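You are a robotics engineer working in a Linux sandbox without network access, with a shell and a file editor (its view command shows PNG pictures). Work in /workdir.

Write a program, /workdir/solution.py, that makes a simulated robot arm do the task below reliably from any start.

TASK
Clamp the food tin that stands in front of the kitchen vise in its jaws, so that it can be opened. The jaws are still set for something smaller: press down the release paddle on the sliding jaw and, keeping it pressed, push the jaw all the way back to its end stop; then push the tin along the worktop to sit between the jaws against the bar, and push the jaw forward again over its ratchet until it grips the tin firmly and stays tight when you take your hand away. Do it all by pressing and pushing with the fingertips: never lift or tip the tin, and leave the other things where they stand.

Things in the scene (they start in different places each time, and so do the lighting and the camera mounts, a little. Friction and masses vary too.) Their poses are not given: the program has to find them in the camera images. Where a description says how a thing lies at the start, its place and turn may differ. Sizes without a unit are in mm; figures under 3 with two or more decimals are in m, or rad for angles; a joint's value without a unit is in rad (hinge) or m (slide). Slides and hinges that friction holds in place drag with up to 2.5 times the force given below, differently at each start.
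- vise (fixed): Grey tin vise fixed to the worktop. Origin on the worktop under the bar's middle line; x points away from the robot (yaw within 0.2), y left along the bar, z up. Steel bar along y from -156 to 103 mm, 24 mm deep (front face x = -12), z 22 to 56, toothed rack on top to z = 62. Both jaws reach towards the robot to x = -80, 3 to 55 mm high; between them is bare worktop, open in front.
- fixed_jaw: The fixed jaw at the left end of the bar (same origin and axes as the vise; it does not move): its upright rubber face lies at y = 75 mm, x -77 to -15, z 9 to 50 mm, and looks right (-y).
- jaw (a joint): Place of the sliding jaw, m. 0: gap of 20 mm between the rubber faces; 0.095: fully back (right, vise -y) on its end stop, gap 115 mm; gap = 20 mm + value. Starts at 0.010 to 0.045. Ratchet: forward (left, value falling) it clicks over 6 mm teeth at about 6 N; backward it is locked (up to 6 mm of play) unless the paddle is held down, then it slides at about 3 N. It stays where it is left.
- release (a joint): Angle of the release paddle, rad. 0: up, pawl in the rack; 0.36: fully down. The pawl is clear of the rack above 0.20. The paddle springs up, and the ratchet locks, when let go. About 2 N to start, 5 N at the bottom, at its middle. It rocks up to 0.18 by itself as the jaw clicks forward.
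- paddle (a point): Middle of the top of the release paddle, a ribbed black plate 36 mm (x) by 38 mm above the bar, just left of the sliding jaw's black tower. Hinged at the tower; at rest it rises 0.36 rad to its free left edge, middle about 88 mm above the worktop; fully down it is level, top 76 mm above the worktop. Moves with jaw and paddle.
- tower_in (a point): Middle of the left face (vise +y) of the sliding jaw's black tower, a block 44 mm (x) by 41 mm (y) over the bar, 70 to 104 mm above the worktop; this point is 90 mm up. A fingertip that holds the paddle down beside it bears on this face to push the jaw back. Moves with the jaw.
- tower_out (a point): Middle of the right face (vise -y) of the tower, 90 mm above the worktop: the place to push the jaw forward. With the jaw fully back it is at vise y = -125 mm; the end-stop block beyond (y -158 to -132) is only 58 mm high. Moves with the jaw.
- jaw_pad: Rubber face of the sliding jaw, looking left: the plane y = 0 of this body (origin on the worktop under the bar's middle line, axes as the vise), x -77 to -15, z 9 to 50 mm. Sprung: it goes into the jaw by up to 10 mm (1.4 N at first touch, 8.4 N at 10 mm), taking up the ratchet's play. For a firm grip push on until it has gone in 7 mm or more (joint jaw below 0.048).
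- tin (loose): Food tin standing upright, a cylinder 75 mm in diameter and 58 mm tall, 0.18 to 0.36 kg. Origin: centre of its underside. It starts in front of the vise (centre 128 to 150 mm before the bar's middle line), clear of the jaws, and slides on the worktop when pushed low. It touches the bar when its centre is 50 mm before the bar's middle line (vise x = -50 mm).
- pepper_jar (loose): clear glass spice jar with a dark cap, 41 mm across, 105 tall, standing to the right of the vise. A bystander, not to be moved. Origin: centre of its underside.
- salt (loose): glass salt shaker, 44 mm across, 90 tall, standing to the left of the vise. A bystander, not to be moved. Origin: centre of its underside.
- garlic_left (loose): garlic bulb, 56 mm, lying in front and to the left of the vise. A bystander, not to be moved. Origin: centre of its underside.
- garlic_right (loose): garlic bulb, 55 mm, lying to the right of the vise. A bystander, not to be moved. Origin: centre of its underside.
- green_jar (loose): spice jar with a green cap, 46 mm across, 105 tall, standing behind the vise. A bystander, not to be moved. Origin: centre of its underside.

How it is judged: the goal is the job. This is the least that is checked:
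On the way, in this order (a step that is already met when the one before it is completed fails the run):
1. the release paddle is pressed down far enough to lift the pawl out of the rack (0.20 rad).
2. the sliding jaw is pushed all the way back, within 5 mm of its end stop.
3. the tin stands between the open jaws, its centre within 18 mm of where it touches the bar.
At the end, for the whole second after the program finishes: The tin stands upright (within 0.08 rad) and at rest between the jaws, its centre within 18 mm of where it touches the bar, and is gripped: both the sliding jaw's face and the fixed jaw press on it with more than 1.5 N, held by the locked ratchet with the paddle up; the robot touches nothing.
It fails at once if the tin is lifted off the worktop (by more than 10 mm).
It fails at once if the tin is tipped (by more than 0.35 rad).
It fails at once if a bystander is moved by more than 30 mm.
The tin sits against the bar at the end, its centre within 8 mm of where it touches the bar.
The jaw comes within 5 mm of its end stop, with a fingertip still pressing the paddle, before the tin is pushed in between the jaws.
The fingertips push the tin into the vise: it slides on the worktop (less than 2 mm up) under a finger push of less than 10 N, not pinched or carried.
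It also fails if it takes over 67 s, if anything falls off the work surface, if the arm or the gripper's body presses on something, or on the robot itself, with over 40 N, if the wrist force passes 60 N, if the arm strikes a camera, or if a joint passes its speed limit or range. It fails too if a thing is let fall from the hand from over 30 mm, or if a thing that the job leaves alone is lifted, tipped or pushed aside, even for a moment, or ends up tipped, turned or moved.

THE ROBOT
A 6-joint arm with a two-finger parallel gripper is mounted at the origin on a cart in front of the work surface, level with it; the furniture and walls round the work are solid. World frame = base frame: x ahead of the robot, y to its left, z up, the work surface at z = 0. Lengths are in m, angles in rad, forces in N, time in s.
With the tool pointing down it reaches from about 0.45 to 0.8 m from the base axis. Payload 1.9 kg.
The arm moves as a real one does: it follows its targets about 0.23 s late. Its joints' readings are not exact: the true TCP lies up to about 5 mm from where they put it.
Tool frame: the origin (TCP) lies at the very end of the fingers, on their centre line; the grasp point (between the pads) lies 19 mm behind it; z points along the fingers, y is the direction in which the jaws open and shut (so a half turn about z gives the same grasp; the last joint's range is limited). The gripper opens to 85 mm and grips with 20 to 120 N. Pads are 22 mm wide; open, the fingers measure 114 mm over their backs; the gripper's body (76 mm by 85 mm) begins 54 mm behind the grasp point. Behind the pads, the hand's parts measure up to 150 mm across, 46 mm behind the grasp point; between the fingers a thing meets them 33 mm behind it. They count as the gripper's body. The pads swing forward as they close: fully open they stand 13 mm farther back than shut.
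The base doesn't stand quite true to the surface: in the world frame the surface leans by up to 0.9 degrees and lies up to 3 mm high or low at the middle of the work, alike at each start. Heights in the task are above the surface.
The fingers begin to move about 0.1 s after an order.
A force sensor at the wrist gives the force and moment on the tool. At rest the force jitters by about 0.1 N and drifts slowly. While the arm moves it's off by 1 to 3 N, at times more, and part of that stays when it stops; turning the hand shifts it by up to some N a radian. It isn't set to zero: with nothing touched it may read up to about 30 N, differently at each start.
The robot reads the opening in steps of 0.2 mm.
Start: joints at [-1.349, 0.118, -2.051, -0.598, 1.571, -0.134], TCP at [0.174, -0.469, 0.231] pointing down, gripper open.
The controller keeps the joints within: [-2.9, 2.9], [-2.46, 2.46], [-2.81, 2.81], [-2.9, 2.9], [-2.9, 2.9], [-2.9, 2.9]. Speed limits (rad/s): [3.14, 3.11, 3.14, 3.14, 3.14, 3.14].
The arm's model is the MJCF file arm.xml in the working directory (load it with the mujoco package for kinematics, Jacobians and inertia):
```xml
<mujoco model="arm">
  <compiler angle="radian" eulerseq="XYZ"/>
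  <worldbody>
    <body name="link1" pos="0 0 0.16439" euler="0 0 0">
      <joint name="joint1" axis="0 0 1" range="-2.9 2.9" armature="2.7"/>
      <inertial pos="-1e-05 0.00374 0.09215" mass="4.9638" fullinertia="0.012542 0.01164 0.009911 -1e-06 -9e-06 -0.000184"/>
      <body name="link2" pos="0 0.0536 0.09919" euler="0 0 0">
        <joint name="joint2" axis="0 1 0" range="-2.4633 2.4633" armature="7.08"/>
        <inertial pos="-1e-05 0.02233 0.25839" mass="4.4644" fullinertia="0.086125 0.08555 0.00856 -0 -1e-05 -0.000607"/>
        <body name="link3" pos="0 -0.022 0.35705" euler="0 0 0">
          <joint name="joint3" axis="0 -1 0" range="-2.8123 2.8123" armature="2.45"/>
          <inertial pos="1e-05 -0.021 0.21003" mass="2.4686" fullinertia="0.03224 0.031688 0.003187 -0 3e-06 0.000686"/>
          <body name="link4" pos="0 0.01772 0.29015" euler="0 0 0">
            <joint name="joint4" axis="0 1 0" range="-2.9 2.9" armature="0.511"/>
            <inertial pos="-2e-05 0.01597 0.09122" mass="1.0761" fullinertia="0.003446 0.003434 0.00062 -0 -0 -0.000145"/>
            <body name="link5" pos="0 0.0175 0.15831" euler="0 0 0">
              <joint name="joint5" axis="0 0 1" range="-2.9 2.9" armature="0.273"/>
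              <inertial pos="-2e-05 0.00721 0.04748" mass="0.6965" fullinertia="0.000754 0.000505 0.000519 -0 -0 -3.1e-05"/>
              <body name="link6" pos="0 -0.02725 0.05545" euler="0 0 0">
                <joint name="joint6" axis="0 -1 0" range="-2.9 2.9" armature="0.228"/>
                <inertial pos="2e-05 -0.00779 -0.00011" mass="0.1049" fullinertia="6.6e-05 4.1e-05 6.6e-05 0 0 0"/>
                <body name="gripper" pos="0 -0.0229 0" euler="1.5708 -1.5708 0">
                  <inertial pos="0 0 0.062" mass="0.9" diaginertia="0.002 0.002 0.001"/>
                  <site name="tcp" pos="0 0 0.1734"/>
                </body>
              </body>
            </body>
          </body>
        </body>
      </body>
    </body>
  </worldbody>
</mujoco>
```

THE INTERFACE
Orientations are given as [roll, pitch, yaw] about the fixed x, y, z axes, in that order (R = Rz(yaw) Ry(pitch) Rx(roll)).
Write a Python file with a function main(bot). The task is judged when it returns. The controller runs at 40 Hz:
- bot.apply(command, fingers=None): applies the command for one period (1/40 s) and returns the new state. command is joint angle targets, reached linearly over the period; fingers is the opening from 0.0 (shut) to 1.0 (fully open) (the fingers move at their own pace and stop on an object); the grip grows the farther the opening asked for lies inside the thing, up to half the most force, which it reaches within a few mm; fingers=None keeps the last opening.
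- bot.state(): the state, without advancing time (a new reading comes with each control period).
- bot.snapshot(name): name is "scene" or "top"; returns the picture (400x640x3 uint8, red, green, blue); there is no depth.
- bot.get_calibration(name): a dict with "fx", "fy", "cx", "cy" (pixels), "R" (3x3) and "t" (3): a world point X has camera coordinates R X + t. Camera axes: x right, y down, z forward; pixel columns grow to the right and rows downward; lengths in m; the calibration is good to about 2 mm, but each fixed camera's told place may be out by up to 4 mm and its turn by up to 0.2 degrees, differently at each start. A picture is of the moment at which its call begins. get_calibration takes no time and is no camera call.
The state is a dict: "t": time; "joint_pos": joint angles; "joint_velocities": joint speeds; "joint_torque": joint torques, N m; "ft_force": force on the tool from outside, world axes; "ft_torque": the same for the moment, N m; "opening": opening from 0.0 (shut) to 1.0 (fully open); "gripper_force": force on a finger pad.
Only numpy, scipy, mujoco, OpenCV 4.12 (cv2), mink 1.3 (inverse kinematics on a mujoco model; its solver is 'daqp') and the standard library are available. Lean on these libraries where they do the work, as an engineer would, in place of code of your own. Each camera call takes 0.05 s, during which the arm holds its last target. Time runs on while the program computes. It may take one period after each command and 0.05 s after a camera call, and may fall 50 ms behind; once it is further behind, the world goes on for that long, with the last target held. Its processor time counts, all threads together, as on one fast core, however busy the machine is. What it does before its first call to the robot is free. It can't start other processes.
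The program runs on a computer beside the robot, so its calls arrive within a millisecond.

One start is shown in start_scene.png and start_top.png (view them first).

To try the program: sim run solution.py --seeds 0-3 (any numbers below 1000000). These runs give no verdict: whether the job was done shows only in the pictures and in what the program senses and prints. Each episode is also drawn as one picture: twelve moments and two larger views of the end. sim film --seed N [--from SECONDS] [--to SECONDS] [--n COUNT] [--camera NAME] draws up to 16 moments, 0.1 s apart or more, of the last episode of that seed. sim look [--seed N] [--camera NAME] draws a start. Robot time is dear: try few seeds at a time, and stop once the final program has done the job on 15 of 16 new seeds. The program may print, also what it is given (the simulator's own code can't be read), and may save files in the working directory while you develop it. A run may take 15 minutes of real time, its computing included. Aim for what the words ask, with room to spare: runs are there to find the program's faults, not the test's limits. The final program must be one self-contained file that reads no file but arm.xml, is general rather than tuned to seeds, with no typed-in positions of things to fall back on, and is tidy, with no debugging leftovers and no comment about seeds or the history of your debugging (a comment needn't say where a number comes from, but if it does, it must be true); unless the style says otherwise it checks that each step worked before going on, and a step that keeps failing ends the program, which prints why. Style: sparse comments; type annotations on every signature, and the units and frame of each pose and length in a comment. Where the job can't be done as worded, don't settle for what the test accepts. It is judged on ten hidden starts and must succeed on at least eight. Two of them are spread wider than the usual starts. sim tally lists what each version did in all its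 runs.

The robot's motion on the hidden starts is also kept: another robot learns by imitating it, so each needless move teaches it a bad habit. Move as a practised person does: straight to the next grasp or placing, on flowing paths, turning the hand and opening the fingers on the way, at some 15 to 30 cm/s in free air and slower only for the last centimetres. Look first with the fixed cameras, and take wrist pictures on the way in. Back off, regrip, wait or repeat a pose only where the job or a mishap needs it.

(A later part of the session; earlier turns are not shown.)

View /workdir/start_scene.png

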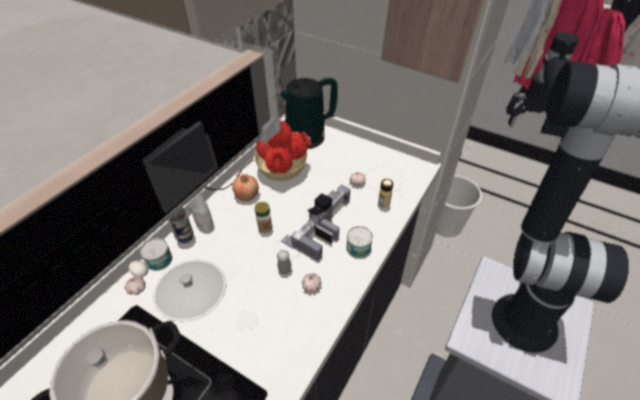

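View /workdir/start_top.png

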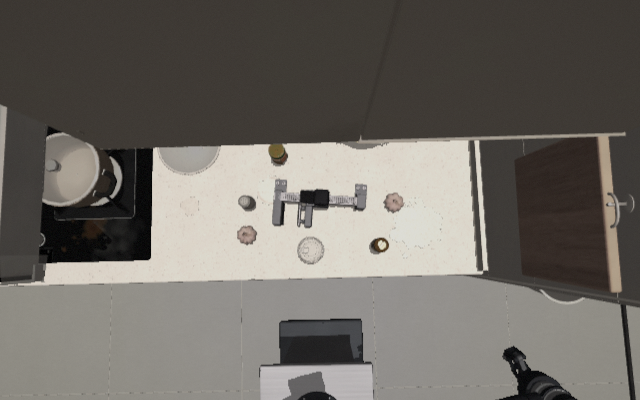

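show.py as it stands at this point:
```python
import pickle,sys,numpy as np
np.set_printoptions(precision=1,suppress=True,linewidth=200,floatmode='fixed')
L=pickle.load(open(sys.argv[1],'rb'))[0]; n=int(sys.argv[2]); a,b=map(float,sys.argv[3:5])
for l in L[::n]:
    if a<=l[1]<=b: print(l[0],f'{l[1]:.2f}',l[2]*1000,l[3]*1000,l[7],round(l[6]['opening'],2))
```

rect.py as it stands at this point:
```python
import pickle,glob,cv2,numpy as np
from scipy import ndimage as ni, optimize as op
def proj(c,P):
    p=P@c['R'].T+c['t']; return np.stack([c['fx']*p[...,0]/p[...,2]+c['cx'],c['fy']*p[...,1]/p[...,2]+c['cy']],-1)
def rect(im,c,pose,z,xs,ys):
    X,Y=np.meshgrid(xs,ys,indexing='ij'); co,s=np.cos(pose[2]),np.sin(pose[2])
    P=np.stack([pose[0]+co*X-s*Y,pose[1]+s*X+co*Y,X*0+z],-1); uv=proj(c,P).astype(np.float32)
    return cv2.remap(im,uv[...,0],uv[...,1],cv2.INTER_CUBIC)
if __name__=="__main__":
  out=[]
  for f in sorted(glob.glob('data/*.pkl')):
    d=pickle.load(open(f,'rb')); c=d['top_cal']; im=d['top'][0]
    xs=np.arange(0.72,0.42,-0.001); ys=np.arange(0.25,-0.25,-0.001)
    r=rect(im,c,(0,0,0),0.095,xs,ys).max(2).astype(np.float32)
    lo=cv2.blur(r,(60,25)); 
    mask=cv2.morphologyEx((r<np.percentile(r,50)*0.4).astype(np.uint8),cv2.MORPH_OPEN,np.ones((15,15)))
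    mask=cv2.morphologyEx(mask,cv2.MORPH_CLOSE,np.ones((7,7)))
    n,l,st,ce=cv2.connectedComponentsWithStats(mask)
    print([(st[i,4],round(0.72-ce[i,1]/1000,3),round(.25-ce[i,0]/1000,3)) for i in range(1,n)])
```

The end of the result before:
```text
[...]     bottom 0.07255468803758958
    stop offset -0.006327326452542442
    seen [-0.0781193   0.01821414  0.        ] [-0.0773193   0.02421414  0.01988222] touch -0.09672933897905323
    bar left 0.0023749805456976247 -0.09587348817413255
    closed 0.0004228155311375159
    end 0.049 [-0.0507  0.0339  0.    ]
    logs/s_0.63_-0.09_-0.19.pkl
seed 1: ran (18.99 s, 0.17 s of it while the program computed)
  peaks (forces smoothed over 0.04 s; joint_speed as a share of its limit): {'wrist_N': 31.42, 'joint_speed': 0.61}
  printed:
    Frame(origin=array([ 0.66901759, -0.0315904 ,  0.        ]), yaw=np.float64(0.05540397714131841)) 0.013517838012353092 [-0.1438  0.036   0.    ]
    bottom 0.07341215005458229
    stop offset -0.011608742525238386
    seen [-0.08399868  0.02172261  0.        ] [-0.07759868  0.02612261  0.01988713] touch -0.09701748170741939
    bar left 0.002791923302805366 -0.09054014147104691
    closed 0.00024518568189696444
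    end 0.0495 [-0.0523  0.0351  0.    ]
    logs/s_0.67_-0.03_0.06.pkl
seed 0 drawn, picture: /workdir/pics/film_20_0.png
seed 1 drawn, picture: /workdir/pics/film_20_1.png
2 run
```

```bash
cd /workdir; python show.py logs/s_0.67_-0.03_0.06.pkl 3 2.5 19; cat > snaps.py <<'E'
import pickle,sys,numpy as np,cv2
from rect import rect
rows=[]
for f in sys.argv[1:]:
    L,S,V=pickle.load(open(f,'rb'))
    r=[rect(s[1],s[2],(V[0][0],V[0][1],V[1]),0.058,np.arange(.07,-.2,-.0006),np.arange(.13,-.18,-.0006))[...,::-1].copy() for s in S]
    for im in r:
        px=lambda x,y:(int((.13-y)/.0006),int((.07-x)/.0006))
        for p in((-.012,.075),(-.08,.075),(-.012,0),(-.087,.0375)): cv2.circle(im,px(*p),2,(0,0,255),-1)
    r=r[:1]+r[-2:]
    rows.append(np.hstack((r+[r[0]*0]*3)[:3]))
cv2.imwrite('r.png',np.vstack(rows))
E
python snaps.py logs/s_*
```

View /workdir/r.png

```text
press_paddle* 2.57 [-56.0 -24.1 170.2] [-103.7  -65.2  187.9] [  0.3 -14.3  -6.9] 0.03
press_paddle* 2.64 [-40.7 -11.4 163.5] [-88.0 -52.0 183.6] [  0.8 -14.4  -5.8] 0.03
press_paddle* 2.72 [-25.9   0.9 155.1] [-72.2 -39.0 178.7] [  0.4 -15.3  -5.8] 0.03
press_paddle* 2.79 [-13.7  11.1 145.2] [-56.7 -26.1 172.9] [  0.1 -14.7  -5.3] 0.03
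press_paddle* 2.87 [ -5.5  17.9 134.9] [-41.7 -13.7 166.0] [  0.6 -13.8  -6.1] 0.03
press_paddle* 2.94 [ -1.4  21.4 125.2] [-28.8  -2.3 157.2] [  0.2 -14.6  -5.5] 0.03
press_paddle* 3.02 [ -0.1  22.4 117.9] [-19.2   7.1 146.9] [  0.7 -14.2  -6.9] 0.03
press_paddle 3.09 [  0.0  22.5 113.5] [-11.8  13.8 137.2] [ 0.2  0.3 -0.5] 0.03
press_paddle 3.17 [  0.0  22.5 109.0] [ -7.4  18.1 128.7] [-0.3  0.1  0.2] 0.03
press_paddle 3.24 [  0.0  22.5 104.5] [ -4.5  20.4 121.9] [-0.4  0.3 -0.2] 0.03
press_paddle 3.32 [  0.0  22.5 100.0] [ -2.6  21.3 116.2] [-0.4 -0.2  0.3] 0.03
press_paddle 3.39 [ 0.0 23.1 95.5] [ -1.5  21.7 111.0] [-0.0 -0.4  0.2] 0.03
press_paddle 3.47 [ 0.0 24.9 91.0] [ -0.5  21.9 106.2] [ 0.1 -0.1  0.1] 0.03
press_paddle 3.54 [ 0.0 26.6 86.8] [  0.5  22.3 101.9] [-0.6 -0.1 -0.6] 0.03
press_paddle 3.62 [ 0.0 27.7 83.9] [ 1.5 23.3 98.0] [ 0.2 -0.0 -0.2] 0.03
press_paddle 3.69 [ 0.0 28.5 82.0] [ 1.6 24.6 93.5] [-0.3 -0.2 -0.3] 0.03
press_paddle 3.77 [ 0.0 29.0 80.6] [ 1.2 26.2 89.3] [0.3 4.0 4.6] 0.03
press_paddle 3.84 [ 0.0 29.4 79.7] [ 1.3 27.8 86.8] [0.1 2.7 2.2] 0.03
press_paddle 3.92 [ 0.0 29.8 78.8] [ 1.1 28.7 84.4] [1.0 3.0 2.8] 0.03
press_paddle 3.99 [ 0.0 30.1 77.9] [ 0.8 29.2 82.5] [1.4 2.8 3.1] 0.03
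press_paddle 4.07 [ 0.0 30.1 77.0] [ 0.6 29.5 80.9] [1.9 3.1 3.3] 0.03
press_paddle 4.14 [ 0.0 30.1 76.1] [ 0.4 29.8 79.6] [1.6 3.2 3.4] 0.03
press_paddle 4.22 [ 0.0 30.1 75.2] [ 0.3 30.0 78.5] [1.3 2.9 3.5] 0.03
press_paddle 4.29 [ 0.0 30.1 74.3] [ 0.2 30.1 77.4] [1.2 3.5 3.5] 0.03
press_paddle 4.37 [ 0.0 30.1 73.4] [ 0.1 30.2 76.4] [1.0 3.4 3.9] 0.03
press_paddle 4.44 [ 0.0 30.1 72.5] [ 0.1 30.2 75.4] [0.8 3.5 3.8] 0.03
press_paddle 4.52 [ 0.0 30.1 71.6] [ 0.0 30.2 74.4] [0.9 3.8 3.8] 0.03
press_paddle 4.59 [ 0.0 30.1 70.7] [ 0.1 30.3 73.5] [-0.5  5.0  7.0] 0.03
slide_jaw_back 4.67 [ 0.2 28.8 73.4] [ 0.4 30.4 73.2] [-5.7  4.9 12.3] 0.03
slide_jaw_back 4.74 [ 0.2 24.3 73.5] [ 0.5 30.4 73.2] [-6.9  5.1 14.0] 0.03
slide_jaw_back 4.82 [ 0.2 19.8 73.6] [ 0.5 30.4 73.2] [-7.0  5.6 13.9] 0.03
slide_jaw_back 4.89 [ 0.2 15.3 73.8] [ 0.5 30.1 73.2] [-7.0  6.2 13.9] 0.03
slide_jaw_back 4.97 [ 0.2 10.8 73.9] [ 0.4 28.0 73.2] [-5.9  5.7 13.2] 0.03
slide_jaw_back 5.04 [ 0.2  6.3 74.0] [ 0.2 24.6 73.2] [-3.4  6.1 12.5] 0.03
slide_jaw_back 5.12 [ 0.2  1.8 74.0] [ 0.1 20.5 73.3] [-2.2  5.9  8.9] 0.03
slide_jaw_back 5.19 [ 0.2 -2.7 74.0] [-0.1 16.3 73.4] [-0.4  5.9  6.8] 0.03
slide_jaw_back 5.27 [ 0.2 -7.2 74.0] [-0.1 11.9 73.4] [-0.2  6.2  5.6] 0.03
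slide_jaw_back 5.34 [  0.2 -11.7  73.9] [-0.2  7.5 73.3] [-0.9  5.7  5.9] 0.03
slide_jaw_back 5.42 [  0.2 -16.2  73.9] [-0.2  3.1 73.2] [-0.9  5.8  5.7] 0.03
slide_jaw_back 5.49 [  0.2 -20.7  73.9] [-0.2 -1.4 73.2] [-1.0  5.9  6.0] 0.03
slide_jaw_back 5.57 [  0.2 -25.2  73.8] [-0.2 -5.9 73.1] [-1.1  6.2  6.8] 0.03
slide_jaw_back 5.64 [  0.2 -29.7  73.8] [ -0.2 -10.4  73.0] [-1.9  6.0  6.3] 0.03
slide_jaw_back 5.72 [  0.2 -34.2  73.8] [ -0.3 -14.9  72.9] [-2.9  6.0  6.4] 0.03
slide_jaw_back 5.79 [  0.2 -38.7  73.8] [ -0.3 -19.4  72.9] [-3.2  5.9  6.7] 0.03
slide_jaw_back 5.87 [  0.2 -43.2  73.7] [ -0.3 -23.9  72.8] [-3.2  6.0  7.2] 0.03
slide_jaw_back 5.94 [  0.2 -47.7  73.7] [ -0.3 -28.5  72.7] [-4.2  6.0  7.3] 0.03
slide_jaw_back 6.02 [  0.2 -52.2  73.7] [ -0.3 -32.9  72.6] [-4.4  6.3  7.4] 0.03
slide_jaw_back 6.09 [  0.2 -56.7  73.7] [ -0.4 -37.5  72.6] [-4.8  6.2  7.6] 0.03
slide_jaw_back 6.17 [  0.2 -61.1  73.7] [ -0.3 -42.0  72.5] [-4.9  5.6  7.4] 0.03
slide_jaw_back 6.24 [  0.2 -64.4  73.7] [ -0.4 -46.5  72.5] [-5.3  6.1  8.0] 0.03
slide_jaw_back 6.32 [  0.2 -66.6  73.7] [ -0.4 -50.8  72.4] [-5.9  5.7  7.4] 0.03
slide_jaw_back 6.39 [  0.2 -68.0  73.7] [ -0.3 -54.5  72.4] [-2.7  7.4  7.4] 0.03
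slide_jaw_back 6.47 [  0.2 -69.0  73.6] [ -0.0 -57.6  72.5] [-0.3  4.2  3.7] 0.03
slide_jaw_back 6.54 [  0.2 -69.9  73.6] [ -0.0 -60.3  72.5] [-0.4  5.0  4.4] 0.03
slide_jaw_back 6.62 [  0.2 -70.8  73.5] [ -0.0 -63.2  72.7] [-0.5  4.2  3.8] 0.03
slide_jaw_back 6.69 [  0.2 -71.7  73.4] [  0.1 -65.8  73.0] [-0.6  4.1  4.7] 0.03
slide_jaw_back 6.77 [  0.2 -72.6  73.3] [  0.2 -67.9  73.2] [-0.4  4.2  4.6] 0.03
slide_jaw_back 6.84 [  0.2 -73.5  73.3] [  0.3 -69.6  73.4] [-0.6  4.7  4.3] 0.03
slide_jaw_back 6.92 [  0.2 -74.4  73.2] [  0.3 -71.0  73.4] [-0.6  5.0  4.7] 0.03
slide_jaw_back 6.99 [  0.2 -75.3  73.2] [  0.3 -72.1  73.4] [-0.2  5.1  5.0] 0.03
slide_jaw_back 7.07 [  0.2 -76.2  73.1] [  0.3 -73.1  73.4] [-0.2  5.1  5.2] 0.03
slide_jaw_back 7.14 [  0.2 -77.1  73.1] [  0.4 -74.1  73.4] [-0.4  5.4  5.5] 0.03
slide_jaw_back 7.22 [  0.2 -78.0  73.0] [  0.4 -74.9  73.4] [-0.4  5.9  5.7] 0.03
slide_jaw_back 7.29 [  0.2 -78.9  73.0] [  0.4 -75.8  73.4] [-0.5  5.4  5.9] 0.03
slide_jaw_back 7.37 [  0.2 -79.8  72.9] [  0.4 -76.6  73.3] [-0.8  5.8  6.3] 0.03
slide_jaw_back 7.44 [  0.2 -80.7  72.9] [  0.5 -77.5  73.3] [-0.8  6.1  6.5] 0.03
slide_jaw_back 7.52 [  0.2 -81.6  72.9] [  0.5 -78.4  73.4] [-0.8  6.3  6.7] 0.03
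slide_jaw_back 7.59 [  0.2 -82.5  72.8] [  0.6 -79.2  73.4] [-0.7  6.4  6.7] 0.03
slide_jaw_back 7.67 [  0.2 -83.4  72.8] [  0.6 -80.0  73.4] [-0.6  6.4  7.1] 0.03
slide_jaw_back 7.74 [  0.2 -84.3  72.8] [  0.7 -80.9  73.4] [-0.6  6.8  7.8] 0.03
slide_jaw_back 7.82 [  0.2 -85.2  72.8] [  0.7 -81.8  73.5] [-0.9  7.2  8.1] 0.03
slide_jaw_back 7.89 [  0.2 -86.1  72.8] [  0.8 -82.6  73.5] [-0.7  7.3  7.9] 0.03
slide_jaw_back 7.97 [  0.2 -87.0  72.8] [  0.8 -83.4  73.6] [-0.5  7.6  8.4] 0.03
slide_jaw_back 8.04 [  0.2 -87.9  72.8] [  0.9 -84.3  73.7] [-1.0  7.7  8.7] 0.03
slide_jaw_back 8.12 [  0.2 -88.8  72.8] [  1.0 -84.6  73.6] [-3.9 11.1 11.5] 0.03
slide_jaw_back 8.19 [  0.2 -89.7  72.9] [  1.0 -84.6  73.6] [-6.1 14.6 13.0] 0.03
push_tin* 8.27 [  1.0 -83.3  74.9] [  1.1 -84.6  73.6] [-7.2 15.2 13.3] 0.03
push_tin* 8.34 [  0.9 -82.2  80.0] [  1.1 -84.6  73.6] [-5.5 14.5 14.2] 0.03
push_tin* 8.42 [ -0.2 -79.9  88.9] [  0.9 -84.6  73.6] [ 0.5 12.3 11.4] 0.03
push_tin* 8.49 [ -3.7 -75.8 100.8] [ -0.0 -84.5  74.6] [ 5.4  3.5 -2.6] 0.03
push_tin* 8.57 [-12.9 -68.6 113.0] [ -1.3 -84.5  79.3] [ 0.3  1.3 -2.9] 0.03
push_tin* 8.64 [-29.2 -58.7 120.4] [ -3.5 -83.0  89.0] [ 0.1 -0.5 -0.3] 0.03
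push_tin* 8.72 [-47.6 -48.8 122.5] [ -8.9 -78.3 100.1] [ 0.6 -0.4 -0.1] 0.03
push_tin* 8.79 [-66.3 -39.2 122.3] [-19.8 -70.9 108.3] [ 0.9 -0.3 -0.2] 0.03
push_tin* 8.87 [-84.9 -29.6 121.6] [-33.8 -62.3 113.9] [ 0.1 -0.5  0.3] 0.03
push_tin* 8.94 [-103.6  -20.1  120.6] [-49.6 -53.1 117.1] [-0.0  0.3 -0.3] 0.06
push_tin* 9.02 [-122.3  -10.5  119.2] [-66.7 -43.7 118.4] [ 0.7 -0.0 -0.6] 0.19
push_tin* 9.09 [-140.9   -1.0  117.2] [-84.6 -34.1 118.5] [ 1.1  0.7 -0.5] 0.28
push_tin* 9.17 [-159.4    8.5  114.2] [-102.8  -24.5  117.8] [ 1.8  1.2 -0.1] 0.28
push_tin* 9.24 [-177.6   17.8  109.4] [-121.1  -14.9  116.5] [2.9 2.0 0.6] 0.28
push_tin* 9.32 [-194.5   26.4  100.7] [-139.3   -5.2  114.2] [ 3.0  2.5 -0.3] 0.28
push_tin* 9.39 [-205.3   32.0   84.0] [-157.2    4.2  110.5] [ 2.4  3.2 -0.3] 0.28
push_tin* 9.47 [-208.7   33.7   64.4] [-173.5   12.9  103.9] [ 2.5  4.8 -0.3] 0.28
push_tin* 9.54 [-209.4   34.1   48.1] [-186.0   19.6   94.3] [2.7 5.1 1.0] 0.28
push_tin* 9.62 [-209.6   34.1   35.5] [-194.7   24.1   80.3] [2.3 5.2 0.7] 0.28
push_tin* 9.69 [-209.6   34.2   26.7] [-200.6   27.0   64.7] [3.7 5.4 0.1] 0.28
push_tin* 9.77 [-209.6   34.2   21.4] [-204.4   28.6   50.5] [3.4 5.4 0.2] 0.28
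push_tin 9.84 [-208.1   33.9   20.0] [-206.6   29.5   39.0] [3.4 5.3 0.1] 0.28
push_tin 9.92 [-203.7   33.3   20.0] [-208.0   30.1   30.6] [ 3.0  5.5 -0.7] 0.28
push_tin 9.99 [-199.2   32.6   20.0] [-208.7   30.5   25.1] [ 3.1  5.5 -0.6] 0.28
push_tin 10.07 [-194.8   32.0   20.0] [-207.9   31.2   22.0] [ 3.2  5.8 -0.6] 0.28
push_tin 10.14 [-190.3   31.3   20.0] [-203.5   31.2   21.7] [ 3.4  5.2 -0.1] 0.28
push_tin 10.22 [-185.9   30.6   20.0] [-197.7   30.9   22.5] [3.7 5.3 0.5] 0.28
push_tin 10.29 [-181.4   30.0   20.0] [-193.5   30.8   21.9] [3.9 5.3 0.0] 0.28
push_tin 10.37 [-177.0   29.3   20.0] [-189.5   30.6   21.3] [3.2 5.5 0.0] 0.28
push_tin 10.44 [-172.5   28.7   20.0] [-185.3   30.3   20.9] [3.4 5.6 0.5] 0.28
push_tin 10.52 [-168.1   28.0   20.0] [-181.1   29.8   20.5] [2.3 5.4 1.1] 0.28
push_tin 10.59 [-163.6   27.3   20.0] [-176.7   29.2   20.4] [2.6 5.9 0.8] 0.28
push_tin 10.67 [-159.2   26.7   20.0] [-172.4   28.6   20.2] [2.2 5.8 1.1] 0.28
push_tin 10.74 [-154.7   26.0   20.0] [-168.0   27.9   20.1] [2.5 5.8 1.1] 0.28
push_tin 10.82 [-150.3   25.3   20.0] [-163.5   27.3   20.1] [2.0 6.2 1.0] 0.28
push_tin 10.89 [-145.8   24.7   20.0] [-159.1   26.6   20.0] [2.2 6.0 1.0] 0.28
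push_tin 10.97 [-141.4   24.0   20.0] [-154.7   26.0   20.0] [2.3 5.9 1.6] 0.28
push_tin 11.04 [-136.9   23.4   20.0] [-150.2   25.3   20.0] [1.9 5.4 1.4] 0.28
push_tin 11.12 [-132.5   22.7   20.0] [-145.8   24.6   20.0] [2.4 5.6 1.3] 0.28
push_tin 11.19 [-128.0   22.0   20.0] [-141.4   24.0   19.9] [2.1 6.0 1.4] 0.28
push_tin 11.27 [-123.6   21.4   20.0] [-136.9   23.3   19.9] [2.5 5.8 0.9] 0.28
push_tin 11.34 [-119.1   20.7   20.0] [-132.5   22.7   19.9] [2.2 6.2 0.9] 0.28
push_tin 11.42 [-114.6   20.1   20.0] [-128.0   22.0   19.9] [2.5 5.8 0.5] 0.28
push_tin 11.49 [-110.2   19.4   20.0] [-123.6   21.3   19.9] [2.5 5.6 0.4] 0.28
push_tin 11.62 [-105.7   18.7   20.0] [-116.5   20.3   19.9] [-0.2  0.1 -0.6] 0.28
push_tin 11.69 [-101.3   18.1   20.0] [-113.0   19.8   19.9] [-0.3  0.2  0.2] 0.28
push_tin 11.77 [-97.8  17.6  20.0] [-109.4   19.2   19.8] [0.1 0.3 0.4] 0.28
push_tin 11.84 [-95.4  17.2  20.0] [-105.5   18.6   19.9] [-0.0 -0.3 -0.1] 0.28
push_tin 11.92 [-93.8  17.0  20.0] [-101.8   18.1   19.9] [-0.0  0.2 -0.4] 0.28
push_tin 11.99 [-92.8  16.8  20.0] [-98.8  17.6  19.9] [ 0.4 -0.5 -0.1] 0.28
push_tin 12.07 [-92.0  16.7  20.0] [-96.5  17.3  19.9] [-0.2  0.1 -0.2] 0.28
push_tin 12.14 [-91.6  16.6  20.0] [-94.8  17.1  19.9] [-0.4  0.3 -0.1] 0.28
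push_tin 12.22 [-91.2  16.6  20.0] [-93.6  16.9  19.9] [0.2 0.1 0.3] 0.28
push_tin 12.29 [-91.0  16.6  20.0] [-92.7  16.8  19.9] [0.0 0.1 0.4] 0.28
push_tin 12.37 [-90.8  16.5  20.0] [-92.1  16.7  20.0] [-0.2  0.0  0.0] 0.28
push_tin! 12.44 [-94.9  17.1  19.8] [-91.8  16.6  19.8] [-4.8  0.2  4.1] 0.28
close_jaw* 12.52 [-97.4  17.5  20.3] [-91.8  16.6  19.8] [-7.4  0.7  5.5] 0.28
close_jaw* 12.59 [-102.4   18.1   24.3] [-92.2  16.7  19.5] [1.0 0.4 1.0] 0.28
close_jaw* 12.67 [-106.4   18.0   33.9] [-94.9  17.3  18.7] [ 0.9 -0.2  0.7] 0.28
close_jaw* 12.74 [-108.2   16.5   48.1] [-99.4  18.2  20.5] [-0.1 -0.5 -0.2] 0.28
close_jaw* 12.82 [-107.4   12.6   66.0] [-102.2   18.8   27.8] [ 0.6 -0.0  0.4] 0.28
close_jaw* 12.89 [-103.7    5.5   85.4] [-104.2   19.0   38.4] [ 0.5  0.2 -0.0] 0.28
close_jaw* 12.97 [-97.4  -4.9 102.5] [-105.1   17.3   51.7] [0.4 0.6 0.9] 0.28
close_jaw* 13.04 [-88.9 -18.6 115.9] [-105.0   13.1   66.2] [-0.6  0.7  0.8] 0.28
close_jaw* 13.12 [-79.1 -34.3 125.7] [-100.8    5.7   82.3] [0.0 1.2 1.3] 0.28
close_jaw* 13.19 [-68.7 -51.2 132.6] [-93.9  -4.6  97.4] [0.0 0.2 1.4] 0.28
close_jaw* 13.27 [-57.9 -68.6 137.2] [-85.8 -17.3 110.0] [1.1 0.1 1.0] 0.21
close_jaw* 13.34 [-47.0 -86.3 140.0] [-76.7 -31.7 120.0] [ 0.9 -1.9 -0.7] 0.08
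close_jaw* 13.42 [ -36.1 -104.2  141.0] [-66.3 -47.6 129.7] [-0.4 -3.0  0.7] 0.03
close_jaw* 13.49 [ -25.2 -122.1  140.1] [-55.7 -64.3 136.1] [-1.5 -3.7  1.2] 0.03
close_jaw* 13.57 [ -14.6 -139.8  136.3] [-45.0 -81.5 139.4] [-0.9 -4.3  1.9] 0.03
close_jaw* 13.64 [  -6.0 -154.8  126.7] [-34.3 -98.9 140.6] [-1.0 -4.4  0.4] 0.03
close_jaw* 13.72 [  -1.8 -162.3  113.2] [ -23.6 -116.3  139.3] [-2.2 -5.6  0.8] 0.03
close_jaw* 13.79 [  -0.4 -164.8  101.1] [ -14.2 -132.1  134.5] [-1.4 -6.2  1.4] 0.03
close_jaw* 13.87 [  -0.1 -165.5   92.4] [  -7.8 -143.9  125.5] [-1.4 -6.2  1.2] 0.03
close_jaw* 13.94 [  -0.0 -165.6   87.3] [  -5.3 -151.1  113.6] [-2.8 -5.8  0.2] 0.03
close_jaw 14.02 [   0.0 -164.4   86.0] [  -3.4 -155.5  103.5] [-2.8 -6.3 -0.3] 0.03
close_jaw 14.09 [   0.0 -160.6   86.0] [  -2.0 -158.3   96.2] [-2.8 -5.8  0.5] 0.03
close_jaw 14.17 [   0.0 -156.9   86.0] [  -1.2 -159.7   91.7] [-2.7 -6.0  1.0] 0.03
close_jaw 14.24 [   0.0 -153.1   86.0] [  -0.6 -159.9   89.6] [-3.2 -5.5  0.6] 0.03
close_jaw 14.32 [   0.0 -149.4   86.0] [   0.3 -160.3   89.8] [-3.3 -5.7  0.5] 0.03
close_jaw 14.39 [   0.0 -145.6   86.0] [   0.8 -159.3   89.8] [-3.1 -6.1  1.1] 0.03
close_jaw 14.47 [   0.0 -141.9   86.0] [   0.3 -155.8   88.0] [-3.3 -5.2  0.5] 0.03
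close_jaw 14.54 [   0.0 -138.1   86.0] [  -0.4 -151.3   85.8] [-3.1 -5.4  0.7] 0.03
close_jaw 14.62 [   0.0 -134.4   86.0] [  -0.6 -147.0   84.4] [-3.2 -7.9  3.6] 0.03
close_jaw 14.69 [   0.0 -130.6   86.0] [  -0.7 -144.8   84.6] [  3.0 -16.9  -4.6] 0.03
close_jaw 14.77 [   0.0 -126.9   86.0] [  -0.7 -141.5   84.6] [  2.0 -13.3  -2.8] 0.03
close_jaw 14.84 [   0.0 -123.1   86.0] [  -0.7 -137.9   84.6] [  2.3 -16.3  -3.2] 0.03
close_jaw 14.92 [   0.0 -119.4   86.0] [  -0.6 -134.1   84.7] [  2.1 -20.3  -1.9] 0.03
close_jaw 14.99 [   0.0 -115.6   86.0] [  -0.6 -130.5   84.7] [  2.7 -16.2  -3.1] 0.03
close_jaw 15.07 [   0.0 -111.9   86.0] [  -0.5 -126.6   84.8] [  1.4 -15.4  -2.8] 0.03
close_jaw 15.14 [   0.0 -108.1   86.0] [  -0.5 -123.0   84.8] [  1.9 -13.2  -1.9] 0.03
close_jaw 15.22 [   0.0 -104.7   86.0] [  -0.5 -119.4   84.9] [  2.7 -17.0  -3.2] 0.03
close_jaw 15.29 [   0.0 -102.4   86.0] [  -0.4 -115.7   85.0] [  1.7 -16.8  -2.8] 0.03
close_jaw 15.37 [   0.0 -100.8   86.0] [  -0.4 -112.3   85.0] [  2.7 -16.8  -2.4] 0.03
close_jaw 15.44 [  0.0 -99.7  86.0] [  -0.3 -109.2   85.0] [  1.9 -16.6  -2.0] 0.03
close_jaw 15.52 [  0.0 -98.8  86.0] [  -0.3 -107.2   85.1] [  3.4 -17.8  -3.3] 0.03
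close_jaw 15.59 [  0.0 -97.9  86.0] [  -0.3 -105.5   85.1] [  2.8 -15.5  -2.2] 0.03
close_jaw 15.67 [  0.0 -97.0  86.0] [  -0.3 -104.2   85.1] [  3.8 -19.4  -4.3] 0.03
close_jaw 15.74 [  0.0 -96.1  86.0] [  -0.3 -103.6   85.1] [  5.3 -19.7  -4.6] 0.03
close_jaw 15.82 [  0.0 -95.2  86.0] [  -0.4 -102.9   85.2] [  6.2 -20.6  -5.2] 0.03
close_jaw 15.89 [  0.0 -94.3  86.0] [  -0.4 -102.1   85.2] [  6.6 -21.1  -5.7] 0.03
close_jaw 15.97 [  0.0 -93.4  86.0] [  -0.4 -101.4   85.2] [  7.1 -21.5  -5.6] 0.03
close_jaw 16.04 [  0.0 -92.5  86.0] [  -0.4 -100.7   85.3] [  7.6 -22.2  -6.4] 0.03
close_jaw 16.12 [  0.0 -91.6  86.0] [ -0.4 -99.6  85.2] [  6.4 -19.8  -4.9] 0.03
close_jaw 16.19 [  0.0 -90.7  86.0] [ -0.3 -98.6  85.2] [  7.3 -23.0  -6.3] 0.03
close_jaw 16.27 [  0.0 -89.8  86.0] [ -0.4 -98.3  85.3] [  8.9 -23.5  -7.1] 0.03
close_jaw 16.34 [  0.0 -88.9  86.0] [ -0.4 -97.7  85.3] [  9.3 -24.3  -7.2] 0.03
close_jaw 16.42 [  0.0 -88.0  86.0] [ -0.4 -97.4  85.3] [ 12.7 -27.1 -10.1] 0.03
main* 16.49 [ -0.4 -98.8  85.4] [ -0.5 -97.3  85.4] [ 14.2 -29.6 -11.1] 0.03
main* 16.57 [  -0.8 -102.6   86.1] [ -0.5 -97.3  85.4] [ 14.3 -28.8 -11.4] 0.03
main* 16.64 [  -2.6 -109.0   90.3] [ -0.5 -97.5  85.4] [  6.5 -16.4  -4.5] 0.03
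main* 16.72 [  -6.3 -116.0   99.0] [ -0.7 -97.9  85.3] [-0.6 -7.6  1.4] 0.03
main* 16.79 [ -11.8 -123.0  112.0] [  -2.6 -100.4   85.9] [-3.2 -5.1 -0.3] 0.03
main* 16.87 [ -18.2 -129.1  126.7] [  -5.2 -105.9   91.1] [-2.7 -5.3 -1.0] 0.03
main* 16.94 [ -23.2 -133.2  138.4] [  -7.8 -113.6  102.2] [-2.7 -5.7  0.7] 0.03
main* 17.02 [ -26.8 -135.9  147.0] [ -10.7 -121.2  116.3] [-2.6 -5.8  1.1] 0.03
main* 17.09 [ -29.2 -137.5  152.4] [ -15.0 -126.9  128.7] [-3.2 -5.9  0.7] 0.03
main* 17.17 [ -30.2 -138.2  154.8] [ -19.1 -131.0  138.8] [-3.0 -5.6  1.0] 0.03
main* 17.24 [ -30.4 -138.4  155.3] [ -22.9 -133.9  146.0] [-3.1 -6.0  0.5] 0.03
main 17.32 [ -30.4 -138.4  155.3] [ -25.8 -135.8  150.4] [-3.1 -5.9  0.7] 0.03
main 17.39 [ -30.4 -138.4  155.3] [ -27.7 -136.8  152.6] [-3.1 -6.1  0.4] 0.03
main 17.47 [ -30.4 -138.4  155.3] [ -28.9 -137.4  153.5] [-3.0 -5.6  0.6] 0.03
main 17.54 [ -30.4 -138.4  155.3] [ -29.6 -137.7  154.0] [-3.2 -5.5  0.6] 0.03
main 17.62 [ -30.4 -138.4  155.3] [ -30.0 -137.9  154.3] [-3.1 -5.5  0.5] 0.03
```

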